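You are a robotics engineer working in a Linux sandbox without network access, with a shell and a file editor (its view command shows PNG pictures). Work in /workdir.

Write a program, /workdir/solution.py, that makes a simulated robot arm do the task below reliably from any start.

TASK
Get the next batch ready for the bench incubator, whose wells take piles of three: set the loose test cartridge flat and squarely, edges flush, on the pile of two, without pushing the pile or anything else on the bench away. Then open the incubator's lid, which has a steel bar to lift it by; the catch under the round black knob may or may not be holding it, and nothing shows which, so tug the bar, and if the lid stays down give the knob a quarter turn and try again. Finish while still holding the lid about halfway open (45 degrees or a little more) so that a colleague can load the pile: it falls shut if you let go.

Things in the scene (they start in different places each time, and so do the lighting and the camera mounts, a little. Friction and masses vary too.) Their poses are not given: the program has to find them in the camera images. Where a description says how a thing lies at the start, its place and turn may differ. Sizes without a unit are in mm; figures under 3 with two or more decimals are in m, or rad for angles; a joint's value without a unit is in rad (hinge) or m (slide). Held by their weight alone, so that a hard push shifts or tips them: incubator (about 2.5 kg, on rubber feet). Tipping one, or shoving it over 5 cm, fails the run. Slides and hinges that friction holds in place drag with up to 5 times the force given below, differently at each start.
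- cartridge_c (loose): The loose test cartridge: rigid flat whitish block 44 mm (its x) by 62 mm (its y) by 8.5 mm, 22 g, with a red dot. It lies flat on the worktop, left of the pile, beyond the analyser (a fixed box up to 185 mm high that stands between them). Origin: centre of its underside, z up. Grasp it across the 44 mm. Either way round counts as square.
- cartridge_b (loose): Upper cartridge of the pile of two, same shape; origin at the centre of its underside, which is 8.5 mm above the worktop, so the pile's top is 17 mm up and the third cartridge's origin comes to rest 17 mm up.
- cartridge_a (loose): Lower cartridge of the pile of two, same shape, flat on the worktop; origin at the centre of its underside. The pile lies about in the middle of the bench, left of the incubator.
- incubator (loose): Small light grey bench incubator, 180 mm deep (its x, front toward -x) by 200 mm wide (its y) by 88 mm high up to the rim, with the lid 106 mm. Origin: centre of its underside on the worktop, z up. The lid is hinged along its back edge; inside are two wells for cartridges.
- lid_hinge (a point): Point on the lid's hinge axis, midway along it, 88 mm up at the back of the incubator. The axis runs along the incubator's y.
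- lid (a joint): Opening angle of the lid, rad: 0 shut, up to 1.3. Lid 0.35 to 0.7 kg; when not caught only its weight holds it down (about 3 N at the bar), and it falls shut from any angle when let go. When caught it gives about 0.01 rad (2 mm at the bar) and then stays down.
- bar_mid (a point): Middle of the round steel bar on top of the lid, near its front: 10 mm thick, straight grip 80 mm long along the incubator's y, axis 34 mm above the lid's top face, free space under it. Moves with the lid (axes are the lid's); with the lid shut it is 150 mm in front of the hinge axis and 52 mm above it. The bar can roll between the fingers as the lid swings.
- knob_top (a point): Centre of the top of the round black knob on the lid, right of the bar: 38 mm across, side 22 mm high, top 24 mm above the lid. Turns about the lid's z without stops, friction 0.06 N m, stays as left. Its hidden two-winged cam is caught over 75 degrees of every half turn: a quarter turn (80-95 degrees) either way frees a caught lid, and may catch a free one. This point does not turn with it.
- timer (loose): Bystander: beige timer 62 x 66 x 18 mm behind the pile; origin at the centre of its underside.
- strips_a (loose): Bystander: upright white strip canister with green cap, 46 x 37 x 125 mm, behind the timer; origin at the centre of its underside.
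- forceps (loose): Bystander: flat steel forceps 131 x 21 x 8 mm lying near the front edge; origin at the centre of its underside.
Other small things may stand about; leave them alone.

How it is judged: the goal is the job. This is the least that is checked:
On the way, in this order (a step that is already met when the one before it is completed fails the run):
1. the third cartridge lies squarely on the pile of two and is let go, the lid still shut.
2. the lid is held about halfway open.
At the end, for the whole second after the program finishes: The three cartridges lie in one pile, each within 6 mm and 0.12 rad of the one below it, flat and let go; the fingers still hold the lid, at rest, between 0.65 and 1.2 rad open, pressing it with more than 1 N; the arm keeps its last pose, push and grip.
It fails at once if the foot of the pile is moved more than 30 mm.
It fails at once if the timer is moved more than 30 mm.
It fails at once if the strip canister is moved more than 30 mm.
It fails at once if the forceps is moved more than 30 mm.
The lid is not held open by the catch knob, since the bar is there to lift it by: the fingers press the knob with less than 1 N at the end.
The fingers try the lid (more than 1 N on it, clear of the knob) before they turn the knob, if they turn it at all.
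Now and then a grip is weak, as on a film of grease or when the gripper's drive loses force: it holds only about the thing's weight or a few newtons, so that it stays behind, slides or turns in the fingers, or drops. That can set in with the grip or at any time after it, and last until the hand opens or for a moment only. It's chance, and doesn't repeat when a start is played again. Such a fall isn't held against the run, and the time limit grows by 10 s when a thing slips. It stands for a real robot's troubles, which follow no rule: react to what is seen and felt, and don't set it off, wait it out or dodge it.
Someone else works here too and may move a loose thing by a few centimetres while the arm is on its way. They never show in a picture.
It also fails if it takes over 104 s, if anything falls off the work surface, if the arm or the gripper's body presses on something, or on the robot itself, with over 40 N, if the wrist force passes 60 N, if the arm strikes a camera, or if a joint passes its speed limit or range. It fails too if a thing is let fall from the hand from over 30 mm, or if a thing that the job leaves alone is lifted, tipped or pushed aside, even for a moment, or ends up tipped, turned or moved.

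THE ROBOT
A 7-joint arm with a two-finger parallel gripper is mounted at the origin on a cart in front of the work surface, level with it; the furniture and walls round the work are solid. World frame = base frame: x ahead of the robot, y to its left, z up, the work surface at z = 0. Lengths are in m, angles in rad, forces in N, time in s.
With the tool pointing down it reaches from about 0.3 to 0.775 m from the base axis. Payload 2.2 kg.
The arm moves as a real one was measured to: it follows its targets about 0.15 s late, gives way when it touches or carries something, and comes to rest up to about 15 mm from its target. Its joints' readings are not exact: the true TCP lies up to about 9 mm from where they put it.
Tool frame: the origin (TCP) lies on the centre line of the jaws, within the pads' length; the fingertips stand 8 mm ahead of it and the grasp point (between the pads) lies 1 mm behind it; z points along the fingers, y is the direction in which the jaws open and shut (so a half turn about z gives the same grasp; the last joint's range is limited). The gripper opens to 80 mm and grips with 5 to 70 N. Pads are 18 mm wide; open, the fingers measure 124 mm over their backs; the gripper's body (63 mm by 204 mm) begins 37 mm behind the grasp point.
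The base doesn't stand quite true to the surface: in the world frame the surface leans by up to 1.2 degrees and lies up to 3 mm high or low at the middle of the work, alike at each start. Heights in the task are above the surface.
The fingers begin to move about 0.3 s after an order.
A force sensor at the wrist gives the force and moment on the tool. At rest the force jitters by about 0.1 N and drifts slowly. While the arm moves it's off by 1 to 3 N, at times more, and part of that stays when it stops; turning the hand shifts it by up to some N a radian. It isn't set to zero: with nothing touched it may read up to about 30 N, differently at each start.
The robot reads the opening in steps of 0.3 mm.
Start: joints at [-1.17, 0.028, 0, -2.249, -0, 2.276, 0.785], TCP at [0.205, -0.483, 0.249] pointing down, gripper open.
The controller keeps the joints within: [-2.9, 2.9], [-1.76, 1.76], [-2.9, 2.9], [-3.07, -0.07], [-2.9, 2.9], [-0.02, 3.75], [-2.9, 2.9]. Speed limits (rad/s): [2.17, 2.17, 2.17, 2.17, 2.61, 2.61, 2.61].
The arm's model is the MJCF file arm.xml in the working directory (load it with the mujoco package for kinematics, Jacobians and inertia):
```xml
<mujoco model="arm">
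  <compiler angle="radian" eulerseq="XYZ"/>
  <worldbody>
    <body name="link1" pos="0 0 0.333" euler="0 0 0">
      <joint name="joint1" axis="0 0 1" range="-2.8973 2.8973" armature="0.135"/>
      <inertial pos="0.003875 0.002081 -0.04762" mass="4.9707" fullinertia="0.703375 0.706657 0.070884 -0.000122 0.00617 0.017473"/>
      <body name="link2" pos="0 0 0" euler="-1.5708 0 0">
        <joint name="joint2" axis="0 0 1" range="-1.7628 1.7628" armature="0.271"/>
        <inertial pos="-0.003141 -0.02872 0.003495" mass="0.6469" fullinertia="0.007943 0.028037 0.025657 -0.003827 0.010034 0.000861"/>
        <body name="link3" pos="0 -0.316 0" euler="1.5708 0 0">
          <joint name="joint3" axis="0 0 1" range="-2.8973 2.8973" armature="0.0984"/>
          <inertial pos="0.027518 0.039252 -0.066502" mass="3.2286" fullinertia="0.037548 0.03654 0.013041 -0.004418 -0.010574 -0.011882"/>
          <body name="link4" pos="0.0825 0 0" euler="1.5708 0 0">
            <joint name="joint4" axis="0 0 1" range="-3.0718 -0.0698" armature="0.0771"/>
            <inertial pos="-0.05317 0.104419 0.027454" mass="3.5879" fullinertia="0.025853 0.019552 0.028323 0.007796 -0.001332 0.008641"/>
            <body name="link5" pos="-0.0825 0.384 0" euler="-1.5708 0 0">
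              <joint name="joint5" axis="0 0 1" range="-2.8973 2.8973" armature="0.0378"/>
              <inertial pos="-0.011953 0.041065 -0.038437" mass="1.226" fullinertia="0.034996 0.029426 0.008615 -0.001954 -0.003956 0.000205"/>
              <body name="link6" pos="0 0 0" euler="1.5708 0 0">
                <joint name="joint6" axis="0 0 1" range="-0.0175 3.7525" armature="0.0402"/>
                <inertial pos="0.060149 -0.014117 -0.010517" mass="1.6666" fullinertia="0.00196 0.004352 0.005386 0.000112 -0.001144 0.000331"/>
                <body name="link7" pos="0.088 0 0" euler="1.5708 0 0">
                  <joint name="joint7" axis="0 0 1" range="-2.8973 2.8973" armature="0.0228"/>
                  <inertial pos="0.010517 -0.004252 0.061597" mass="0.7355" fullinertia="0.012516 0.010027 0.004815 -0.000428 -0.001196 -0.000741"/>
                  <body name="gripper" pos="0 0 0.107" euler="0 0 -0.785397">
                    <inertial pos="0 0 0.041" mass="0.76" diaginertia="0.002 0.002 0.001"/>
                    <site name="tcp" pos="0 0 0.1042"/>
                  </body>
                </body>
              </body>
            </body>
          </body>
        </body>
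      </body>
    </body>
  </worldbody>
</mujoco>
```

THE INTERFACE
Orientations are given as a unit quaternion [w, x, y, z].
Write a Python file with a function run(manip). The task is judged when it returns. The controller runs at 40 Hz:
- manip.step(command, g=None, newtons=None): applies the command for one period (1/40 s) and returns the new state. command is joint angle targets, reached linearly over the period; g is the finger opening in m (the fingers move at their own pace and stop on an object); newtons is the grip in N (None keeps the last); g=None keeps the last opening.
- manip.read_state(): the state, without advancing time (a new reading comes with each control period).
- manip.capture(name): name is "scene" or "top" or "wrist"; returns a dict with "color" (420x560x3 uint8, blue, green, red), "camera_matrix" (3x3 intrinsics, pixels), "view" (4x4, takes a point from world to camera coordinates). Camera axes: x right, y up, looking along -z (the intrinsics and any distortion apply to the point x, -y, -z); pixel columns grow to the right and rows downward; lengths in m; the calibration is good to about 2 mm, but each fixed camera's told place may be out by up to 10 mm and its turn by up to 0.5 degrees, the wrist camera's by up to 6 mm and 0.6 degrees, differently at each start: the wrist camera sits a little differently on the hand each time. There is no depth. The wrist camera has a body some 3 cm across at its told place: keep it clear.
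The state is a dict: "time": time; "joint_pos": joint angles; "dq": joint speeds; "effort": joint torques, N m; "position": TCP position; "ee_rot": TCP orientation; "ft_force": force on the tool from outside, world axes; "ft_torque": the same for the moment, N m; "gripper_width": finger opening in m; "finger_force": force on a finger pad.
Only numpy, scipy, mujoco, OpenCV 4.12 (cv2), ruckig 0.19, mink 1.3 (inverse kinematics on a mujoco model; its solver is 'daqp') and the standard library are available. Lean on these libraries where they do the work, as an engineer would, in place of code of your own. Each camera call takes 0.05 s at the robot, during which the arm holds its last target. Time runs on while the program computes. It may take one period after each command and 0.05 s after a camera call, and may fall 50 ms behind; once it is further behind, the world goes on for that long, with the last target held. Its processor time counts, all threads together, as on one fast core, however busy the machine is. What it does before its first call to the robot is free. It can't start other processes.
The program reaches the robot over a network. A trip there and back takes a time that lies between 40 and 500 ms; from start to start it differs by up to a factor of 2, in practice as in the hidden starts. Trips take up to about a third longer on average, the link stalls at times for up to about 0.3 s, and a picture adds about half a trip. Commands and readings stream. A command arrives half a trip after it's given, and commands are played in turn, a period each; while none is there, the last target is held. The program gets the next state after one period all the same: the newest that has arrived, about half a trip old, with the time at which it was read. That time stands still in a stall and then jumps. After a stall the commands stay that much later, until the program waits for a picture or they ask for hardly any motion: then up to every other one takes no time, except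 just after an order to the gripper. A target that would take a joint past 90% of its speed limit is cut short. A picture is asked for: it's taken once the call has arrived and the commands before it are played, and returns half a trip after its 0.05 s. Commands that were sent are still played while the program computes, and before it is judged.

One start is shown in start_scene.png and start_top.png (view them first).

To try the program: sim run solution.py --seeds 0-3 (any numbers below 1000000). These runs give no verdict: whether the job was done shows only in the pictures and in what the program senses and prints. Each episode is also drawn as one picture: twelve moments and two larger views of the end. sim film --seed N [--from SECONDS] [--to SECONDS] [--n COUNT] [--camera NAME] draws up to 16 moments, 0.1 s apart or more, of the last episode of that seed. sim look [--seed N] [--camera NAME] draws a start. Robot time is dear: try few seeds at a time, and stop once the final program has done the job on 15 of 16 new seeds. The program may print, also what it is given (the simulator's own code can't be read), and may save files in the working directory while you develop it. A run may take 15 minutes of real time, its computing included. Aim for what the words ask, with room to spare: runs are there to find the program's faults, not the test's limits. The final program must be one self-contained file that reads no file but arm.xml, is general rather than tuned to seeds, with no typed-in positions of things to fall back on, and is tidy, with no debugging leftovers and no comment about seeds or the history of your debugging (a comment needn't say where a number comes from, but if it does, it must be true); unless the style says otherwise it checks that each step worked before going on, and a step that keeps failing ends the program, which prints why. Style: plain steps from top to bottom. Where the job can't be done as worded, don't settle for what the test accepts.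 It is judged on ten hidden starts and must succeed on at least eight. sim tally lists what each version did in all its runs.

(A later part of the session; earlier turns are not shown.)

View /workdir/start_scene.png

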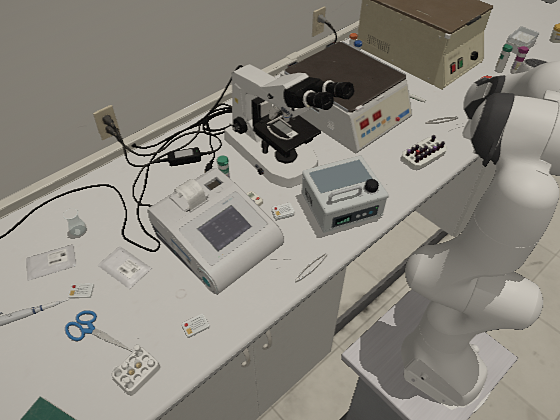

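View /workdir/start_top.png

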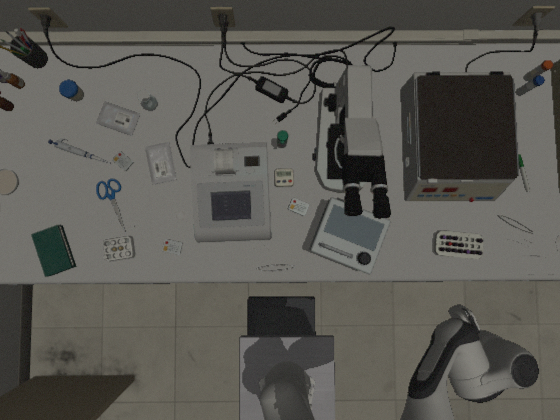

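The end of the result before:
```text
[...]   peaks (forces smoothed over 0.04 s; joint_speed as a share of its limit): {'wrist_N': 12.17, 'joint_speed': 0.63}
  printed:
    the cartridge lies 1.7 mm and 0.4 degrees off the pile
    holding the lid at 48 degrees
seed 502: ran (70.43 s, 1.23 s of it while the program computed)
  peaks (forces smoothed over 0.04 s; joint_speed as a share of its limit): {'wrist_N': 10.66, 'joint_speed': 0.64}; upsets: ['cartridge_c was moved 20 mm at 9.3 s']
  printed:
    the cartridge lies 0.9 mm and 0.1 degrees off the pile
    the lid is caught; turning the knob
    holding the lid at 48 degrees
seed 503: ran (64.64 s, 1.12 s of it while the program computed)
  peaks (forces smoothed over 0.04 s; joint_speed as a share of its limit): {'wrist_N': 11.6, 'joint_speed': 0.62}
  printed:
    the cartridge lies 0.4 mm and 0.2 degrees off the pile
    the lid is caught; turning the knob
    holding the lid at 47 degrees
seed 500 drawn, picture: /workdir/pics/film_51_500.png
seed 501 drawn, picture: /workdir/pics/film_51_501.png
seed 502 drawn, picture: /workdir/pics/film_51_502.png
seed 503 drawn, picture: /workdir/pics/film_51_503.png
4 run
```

```bash
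cd /workdir && cat > dev/ends.py <<'E'
import sys,glob,cv2,numpy as np,os
ims=[]
for s in sys.argv[1:]:
    im=cv2.imread(max(glob.glob('pics/film_*_%s.png'%s),key=os.path.getmtime))[675:];cv2.putText(im,s,(10,60),0,1.2,(0,0,255),2);ims.append(im)
cv2.imwrite('a.png',np.vstack(ims))
E
python3 dev/ends.py 500 501 502 503
```

View /workdir/a.png

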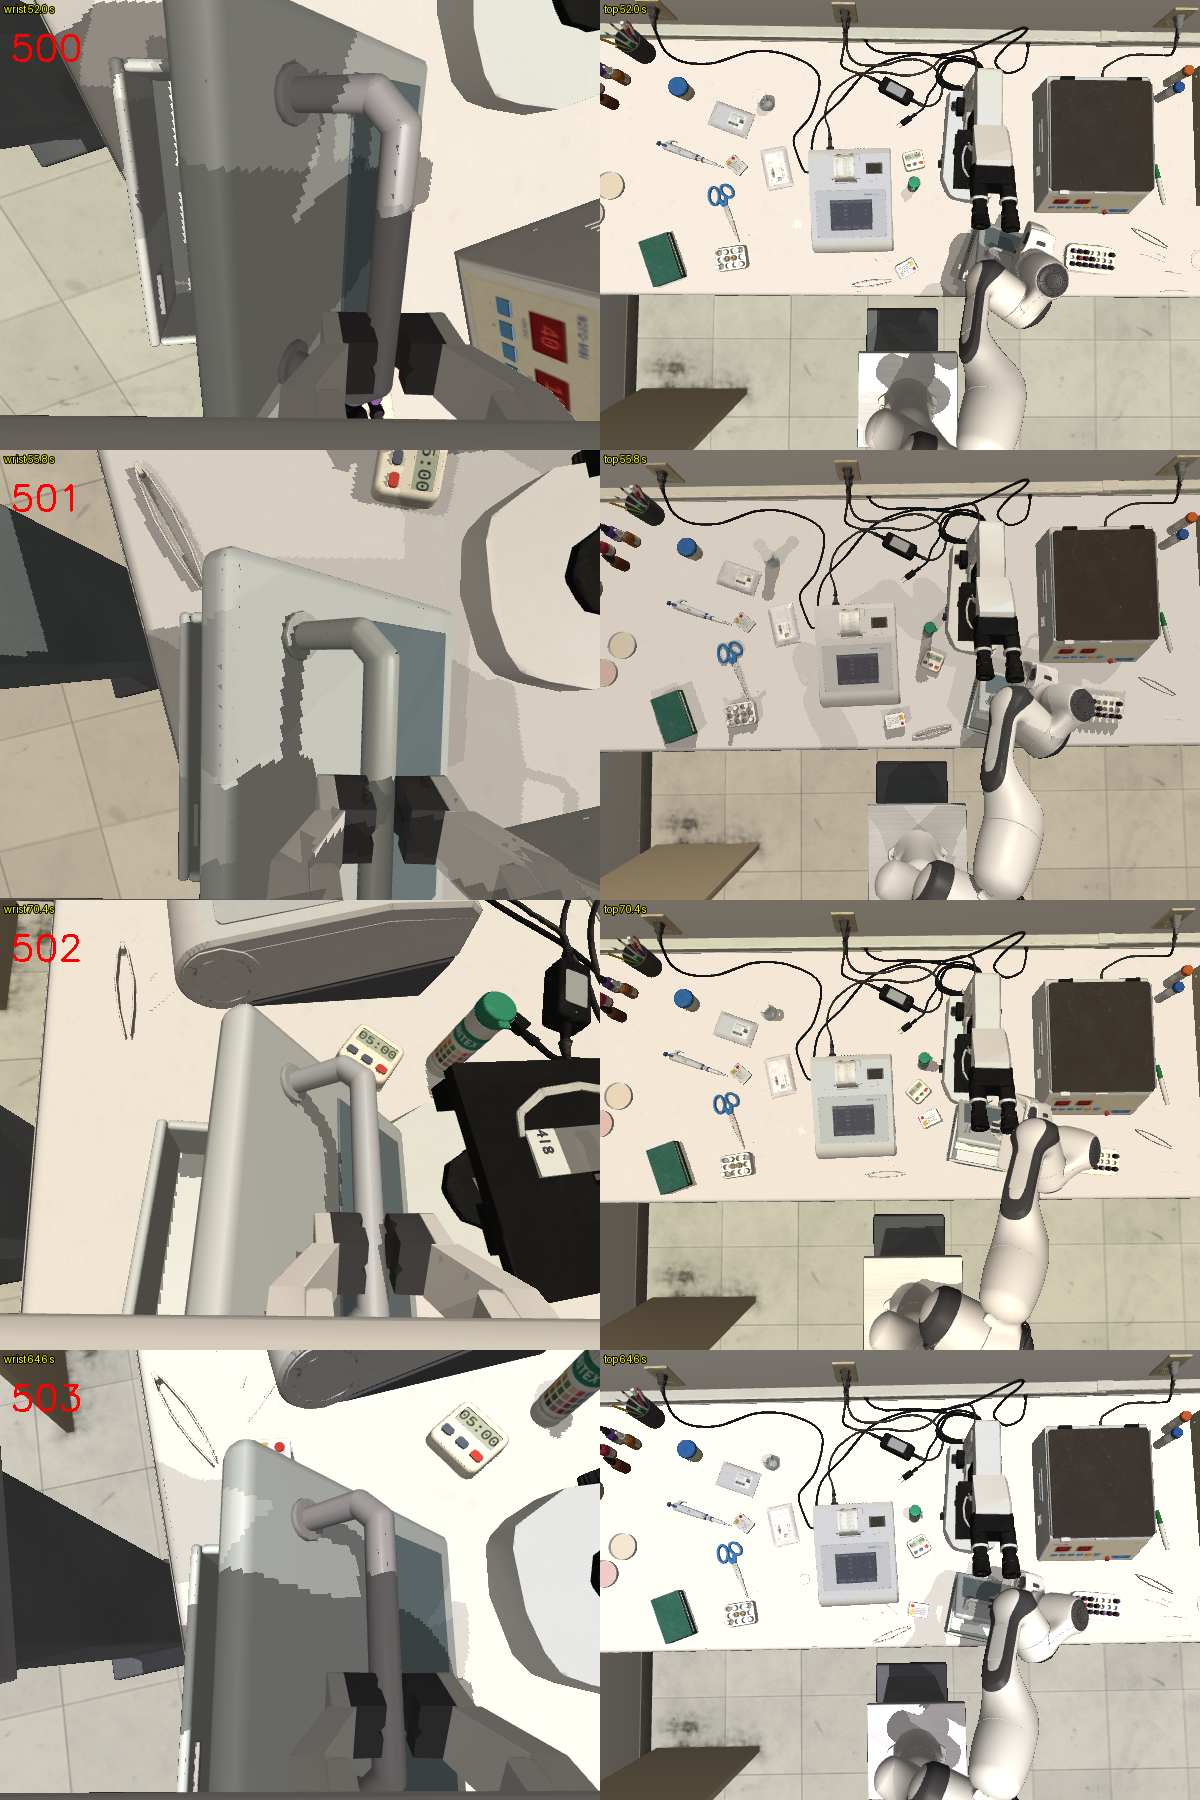

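```bash
cd /workdir && sim run solution.py --seeds 504-509 | grep -v drawn; python3 dev/ends.py 504 505 506 507 508 509
```

View /workdir/a.png

```text
seed 504: ran (68.33 s, 0.96 s of it while the program computed)
  peaks (forces smoothed over 0.04 s; joint_speed as a share of its limit): {'wrist_N': 14.04, 'joint_speed': 0.6}
  printed:
    the cartridge lies 0.8 mm and 0.1 degrees off the pile
    the lid is caught; turning the knob
    holding the lid at 48 degrees
seed 505: ran (49.05 s, 1.1 s of it while the program computed)
  peaks (forces smoothed over 0.04 s; joint_speed as a share of its limit): {'wrist_N': 8.1, 'joint_speed': 0.64}
  printed:
    the cartridge lies 0.8 mm and 0.5 degrees off the pile
    holding the lid at 48 degrees
seed 506: ran (47.23 s, 1.04 s of it while the program computed)
  peaks (forces smoothed over 0.04 s; joint_speed as a share of its limit): {'wrist_N': 11.74, 'joint_speed': 0.64}; upsets: ['cartridge_c was moved 34 mm at 9.1 s']
  printed:
    the cartridge lies 0.8 mm and 0.2 degrees off the pile
    holding the lid at 48 degrees
seed 507: ran (45.15 s, 0.69 s of it while the program computed)
  peaks (forces smoothed over 0.04 s; joint_speed as a share of its limit): {'wrist_N': 13.57, 'joint_speed': 0.48}
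  printed:
    the cartridge lies 0.7 mm and 0.3 degrees off the pile
    holding the lid at 48 degrees
seed 508: ran (73.26 s, 1.18 s of it while the program computed)
  peaks (forces smoothed over 0.04 s; joint_speed as a share of its limit): {'wrist_N': 10.67, 'joint_speed': 0.63}; upsets: ['cartridge_c was moved 34 mm at 10.5 s']
  printed:
    the cartridge lies 0.3 mm and 0.4 degrees off the pile
    the lid is caught; turning the knob
    holding the lid at 48 degrees
seed 509: ran (51.11 s, 2.02 s of it while the program computed)
  peaks (forces smoothed over 0.04 s; joint_speed as a share of its limit): {'wrist_N': 7.8, 'joint_speed': 0.64}
  printed:
    the cartridge lies 1.6 mm and 0.4 degrees off the pile
    holding the lid at 48 degrees
6 run
```

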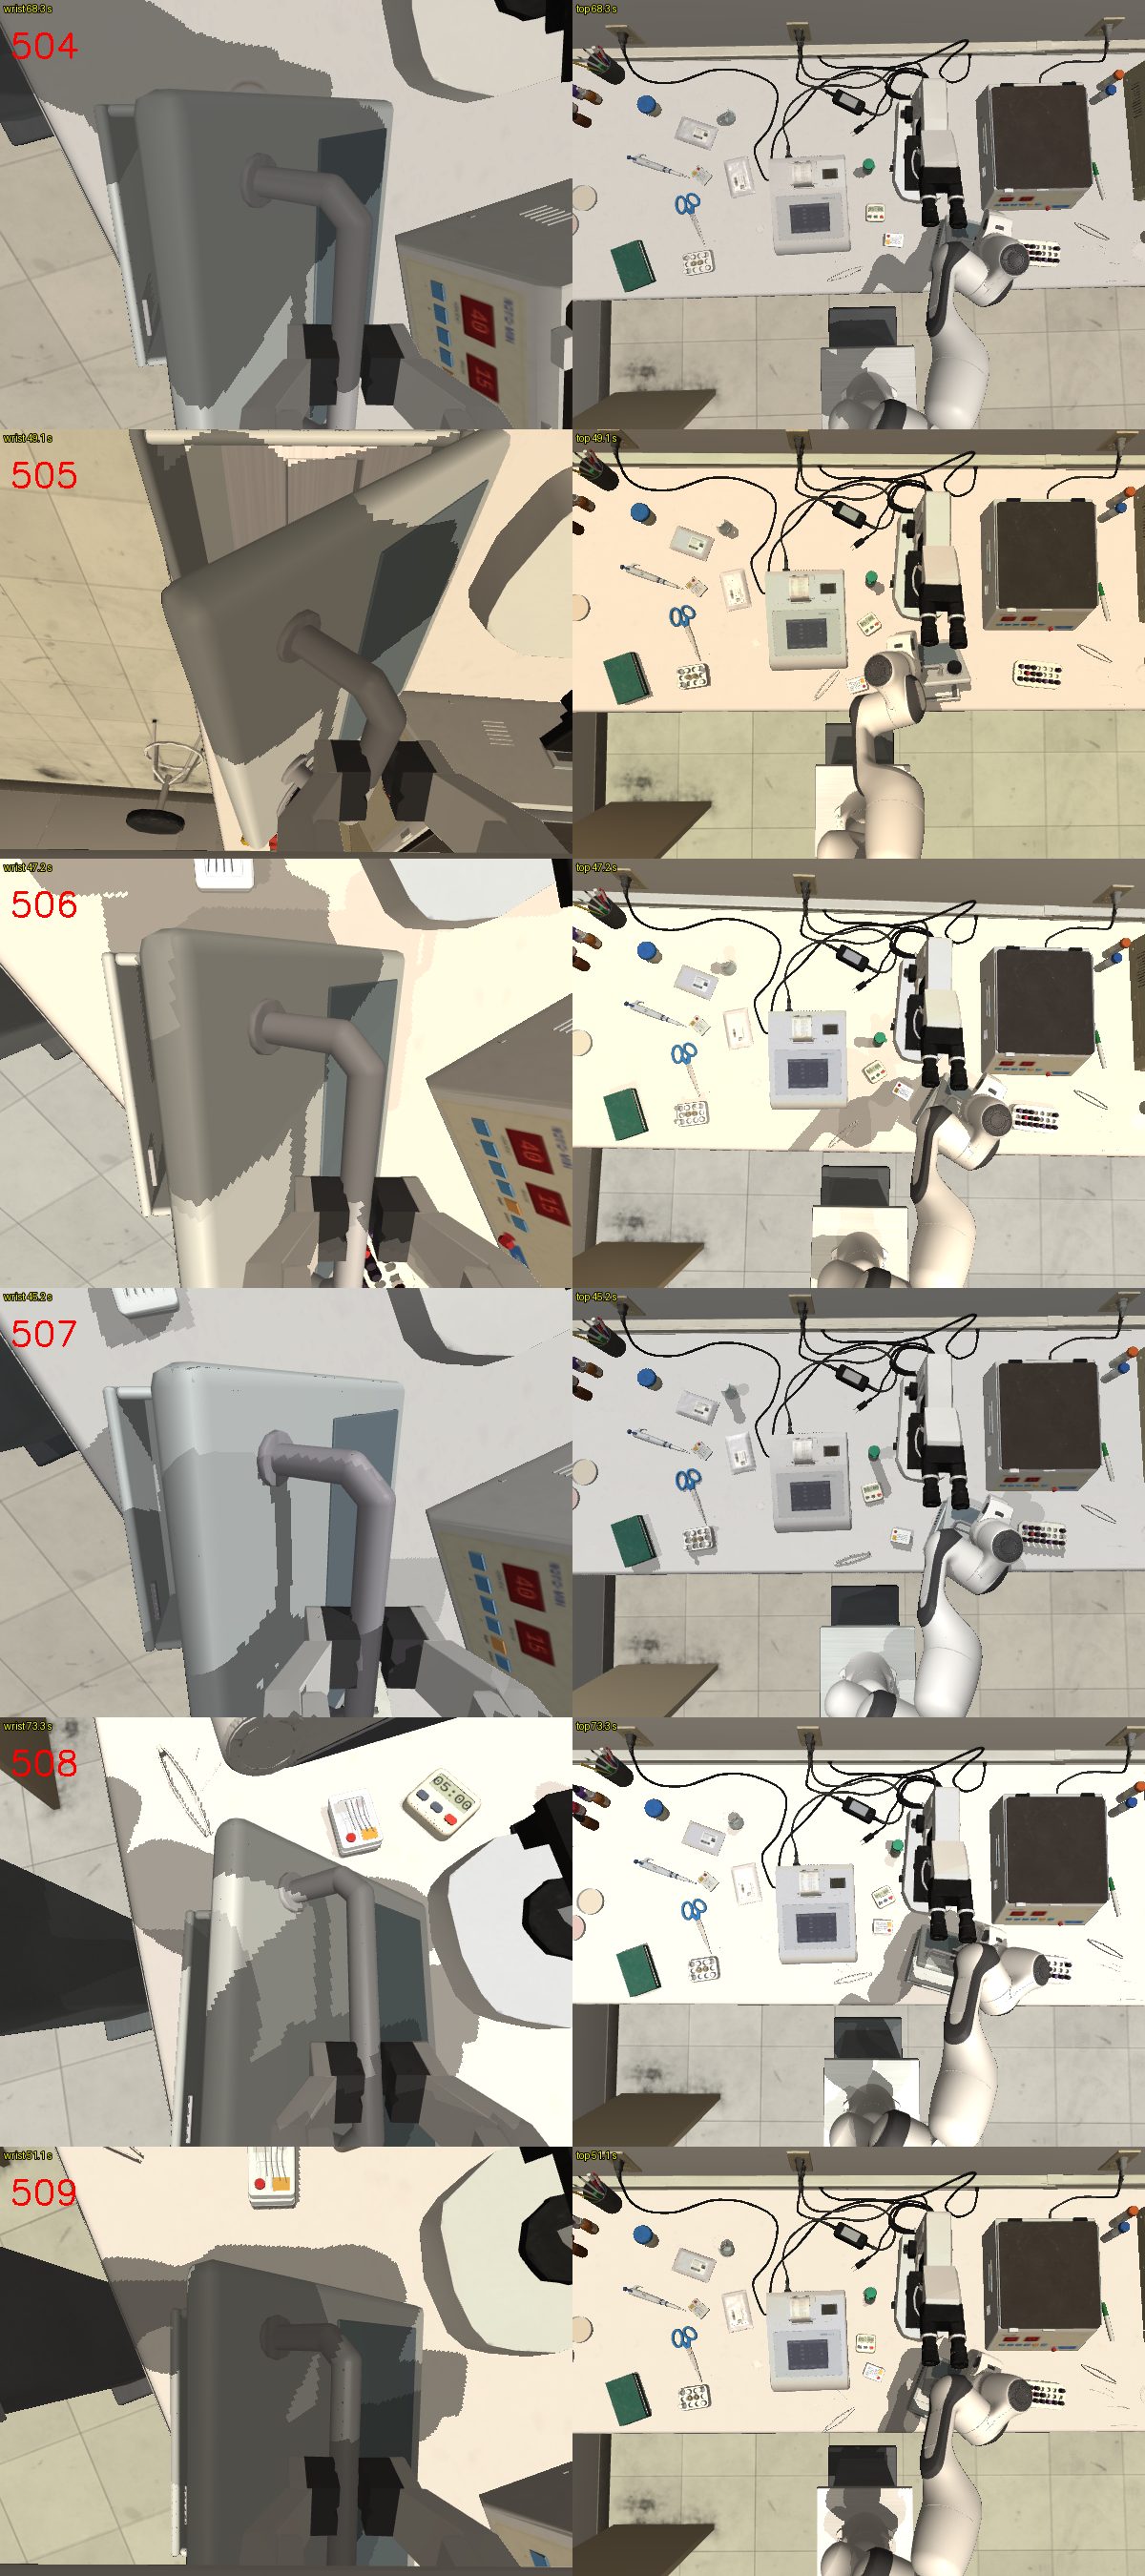

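```bash
cd /workdir && sim run solution.py --seeds 510-515 | grep -v drawn; python3 dev/ends.py 510 511 512 513 514 515; sim tally; md5sum solution.py; wc -l solution.py; grep -n -i "seed\|debug\|open(" solution.py
```

View /workdir/a.png

```text
seed 510: ran (56.57 s, 0.99 s of it while the program computed)
  peaks (forces smoothed over 0.04 s; joint_speed as a share of its limit): {'wrist_N': 10.56, 'joint_speed': 0.56}
  printed:
    the cartridge moved or did not come up well; trying again
    the cartridge lies 0.3 mm and 0.5 degrees off the pile
    holding the lid at 47 degrees
seed 511: ran (48.33 s, 1.4 s of it while the program computed)
  peaks (forces smoothed over 0.04 s; joint_speed as a share of its limit): {'wrist_N': 17.57, 'joint_speed': 0.63}
  printed:
    the cartridge lies 0.7 mm and 0.1 degrees off the pile
    holding the lid at 48 degrees
seed 512: ran (45.42 s, 0.73 s of it while the program computed)
  peaks (forces smoothed over 0.04 s; joint_speed as a share of its limit): {'wrist_N': 6.46, 'joint_speed': 0.59}
  printed:
    the cartridge lies 0.5 mm and 0.3 degrees off the pile
    holding the lid at 48 degrees
seed 513: ran (11.07 s, 2.36 s of it while the program computed)
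  peaks (forces smoothed over 0.04 s; joint_speed as a share of its limit): {'wrist_N': 43.05, 'joint_speed': 0.45}
  printed:
    stopped: something keeps the arm from its target
seed 514: ran (47.88 s, 1.03 s of it while the program computed)
  peaks (forces smoothed over 0.04 s; joint_speed as a share of its limit): {'wrist_N': 13.17, 'joint_speed': 0.61}
  printed:
    the cartridge lies 0.9 mm and 0.1 degrees off the pile
    holding the lid at 48 degrees
seed 515: ran (64.2 s, 0.67 s of it while the program computed)
  peaks (forces smoothed over 0.04 s; joint_speed as a share of its limit): {'wrist_N': 11.11, 'joint_speed': 0.62}
  printed:
    the cartridge lies 1.2 mm and 0.3 degrees off the pile
    the lid is caught; turning the knob
    holding the lid at 48 degrees
6 run
versions 1-5: 20 runs
version 6, dev/logged.py: 4 runs, on seeds 6-9; peak wrist force 13 N, highest fall 0 mm, largest shift of a thing to be left alone 0 mm
version 7, dev/p.py: 1 runs, on seeds 0; peak wrist force 8 N, highest fall 0 mm, largest shift of a thing to be left alone 0 mm
version 8, dev/logged.py: 2 runs, on seeds 9,400; peak wrist force 13 N, highest fall 1 mm, largest shift of a thing to be left alone 0 mm
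version 9, dev/logged.py: 2 runs, on seeds 249,290; peak wrist force 13 N, highest fall 2 mm, largest shift of a thing to be left alone 0 mm
version 10, dev/logged.py: 3 runs, on seeds 124,249,286; peak wrist force 12 N, highest fall 1 mm, largest shift of a thing to be left alone 0 mm
version 11, dev/logged.py: 2 runs, on seeds 401-402; peak wrist force 31 N, highest fall 58 mm, largest shift of a thing to be left alone 2 mm
version 12, dev/logged.py: 2 runs, on seeds 403-404; peak wrist force 10 N, highest fall 12 mm, largest shift of a thing to be left alone 0 mm
version 13, dev/logged.py: 2 runs, on seeds 401-402; peak wrist force 19 N, highest fall 41 mm, largest shift of a thing to be left alone 8 mm
version 14, dev/logged.py: 2 runs, on seeds 296,403; peak wrist force 19 N, highest fall 16 mm, largest shift of a thing to be left alone 1 mm
version 15, dev/logged.py: 3 runs, on seeds 401-402,405; peak wrist force 19 N, highest fall 58 mm, largest shift of a thing to be left alone 4 mm
version 16, dev/logged.py: 4 runs, on seeds 405-408; peak wrist force 16 N, highest fall 0 mm, largest shift of a thing to be left alone 0 mm
version 17, solution.py as it stands: 16 runs, on seeds 500-515; peak wrist force 43 N, highest fall 0 mm, largest shift of a thing to be left alone 0 mm
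0369b463a529a0d24b1dc835cd2acf5d  solution.py
1122 solution.py
```

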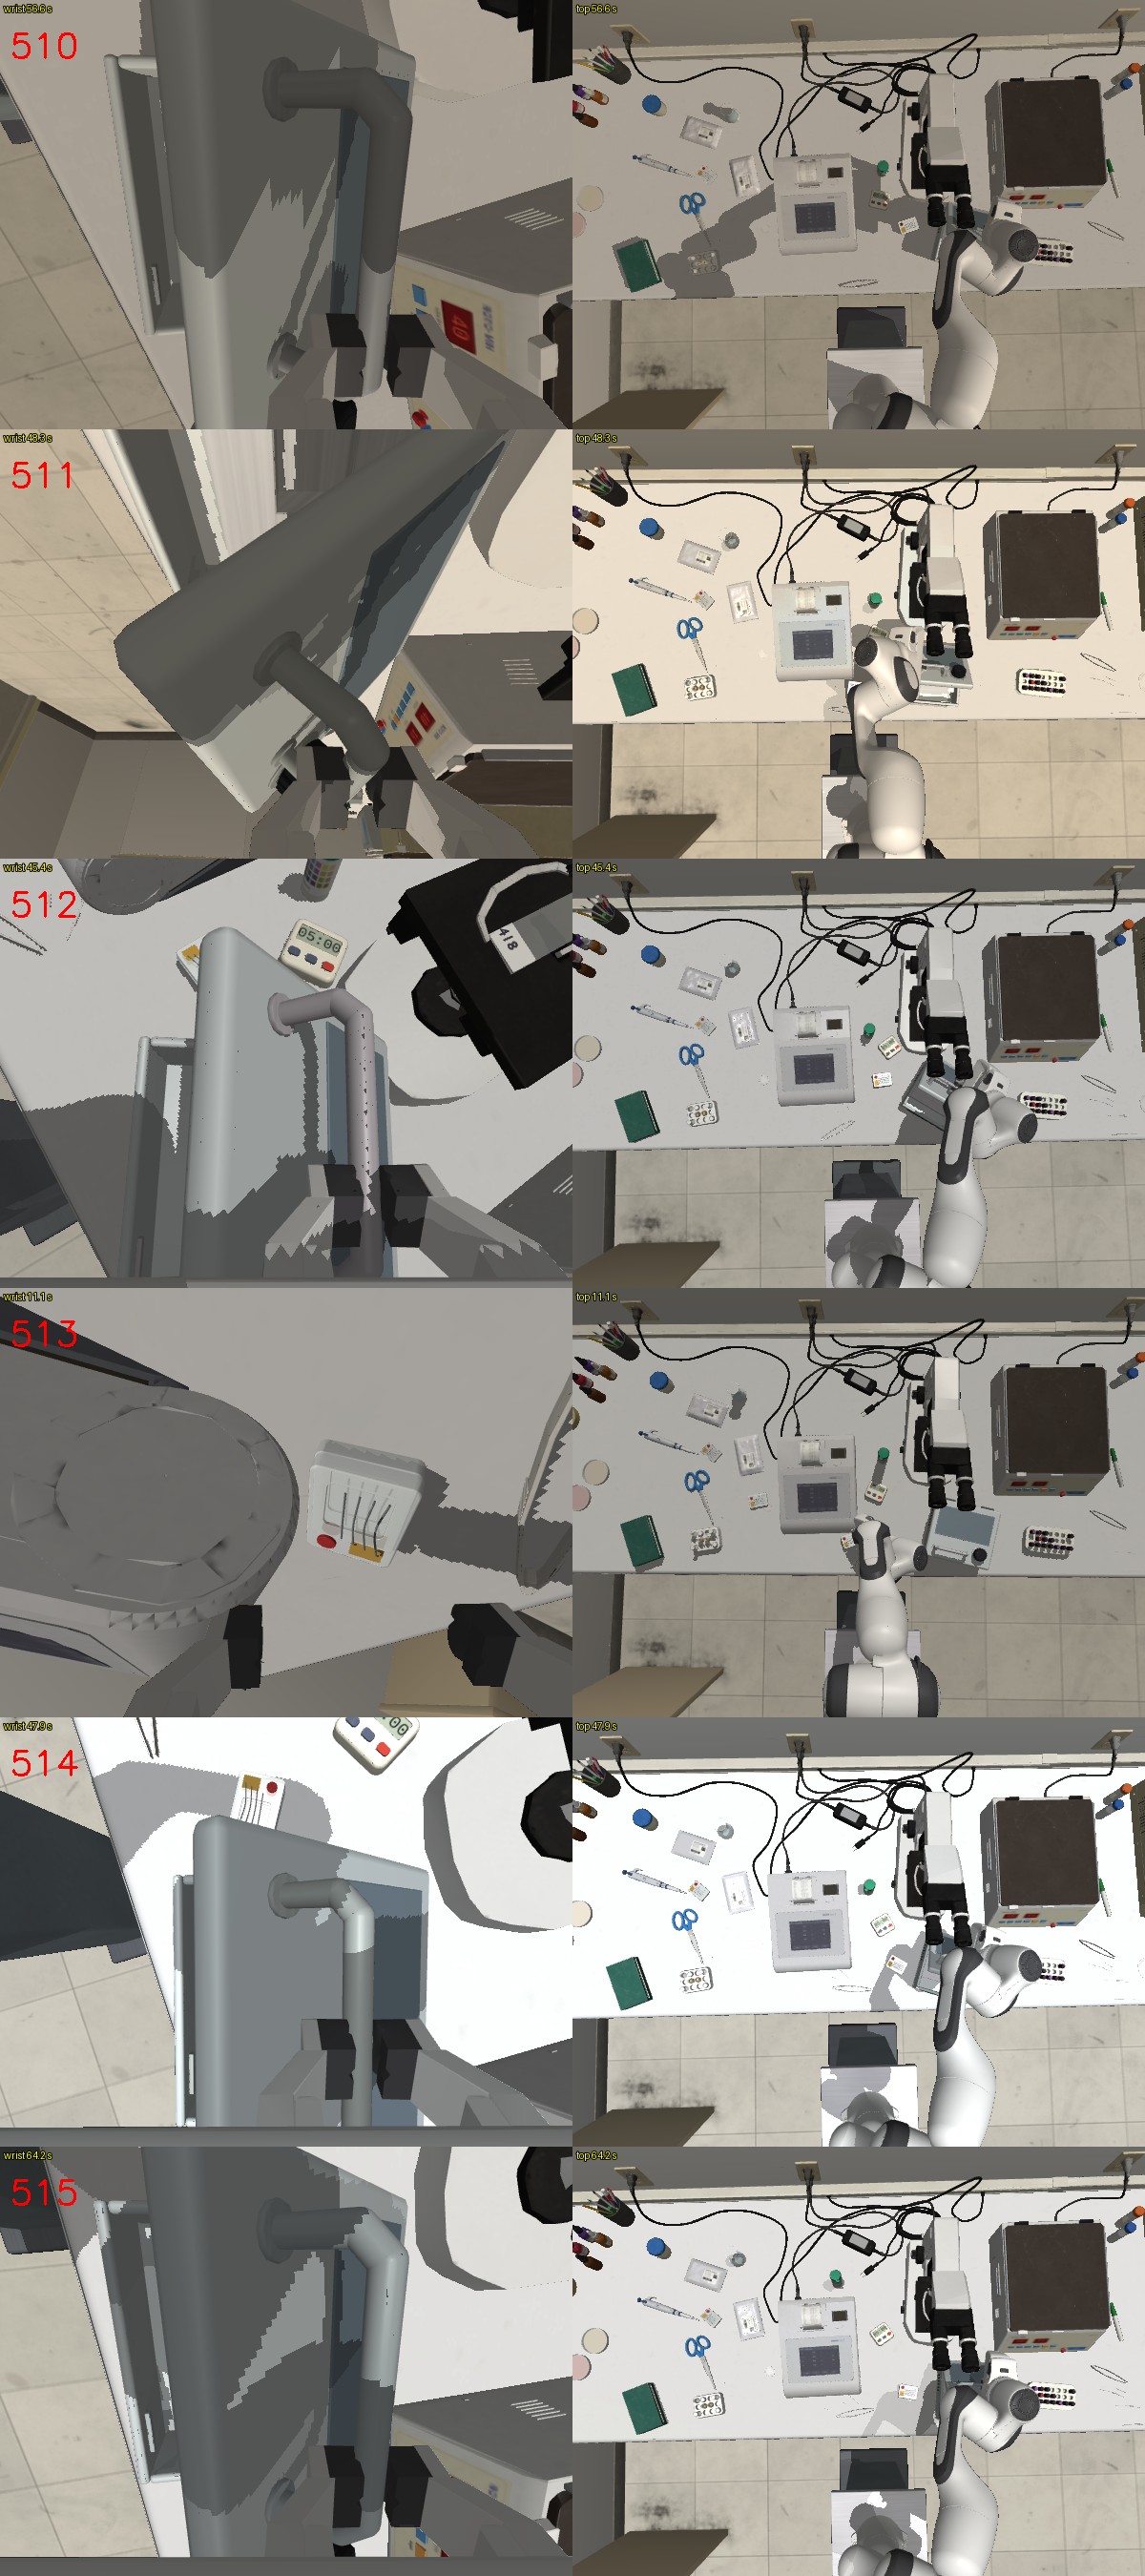

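```bash
cd /workdir && sim film --seed 513 --from 6 --to 11 --n 8 --camera wrist; sim film --seed 510 --from 12 --to 26 --n 12 --camera wrist; ls -t pics | head -2; python3 - <<'E'
import glob,os,cv2,numpy as np
f=sorted(glob.glob('pics/*'),key=os.path.getmtime)[-2:];im=[cv2.imread(x) for x in f];w=max(i.shape[1] for i in im)
cv2.imwrite('a.png',np.vstack([cv2.resize(i,(w,i.shape[0]*w//i.shape[1])) for i in im]))
E
```

View /workdir/a.png

```text
picture: /workdir/pics/part_0_513.png
picture: /workdir/pics/part_1_510.png
part_1_510.png
part_0_513.png
```

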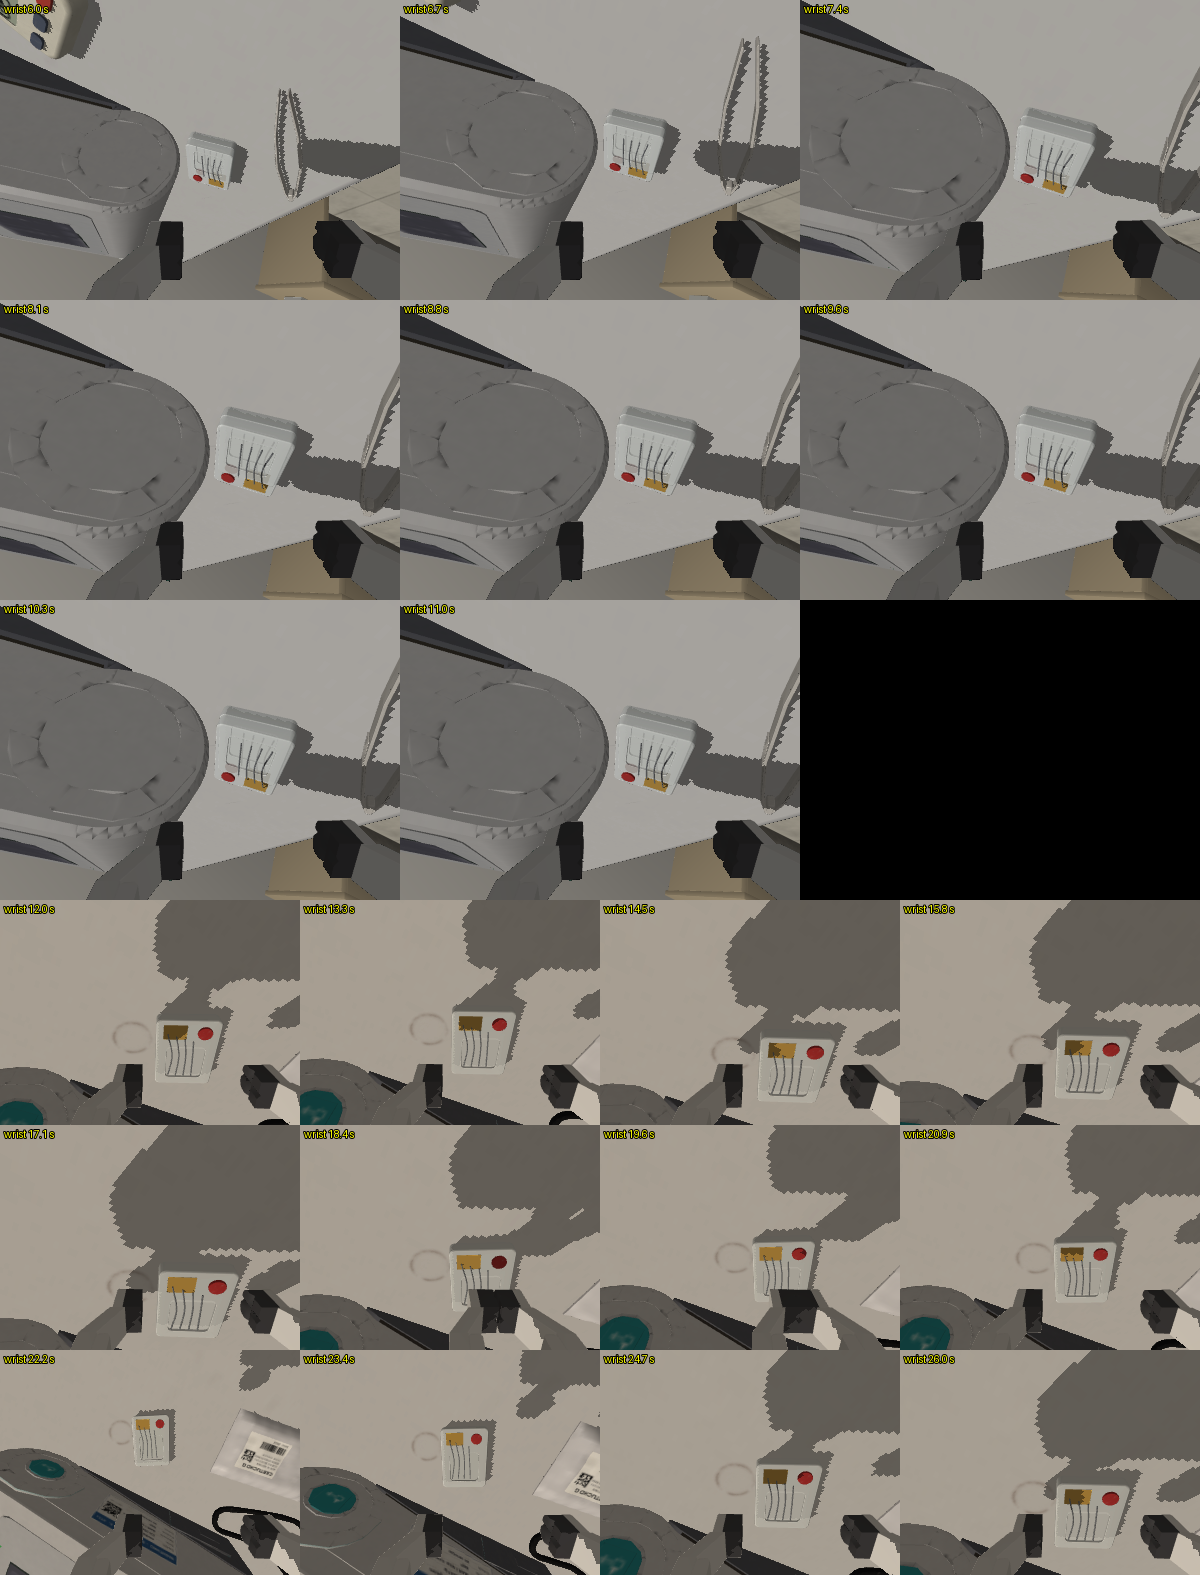

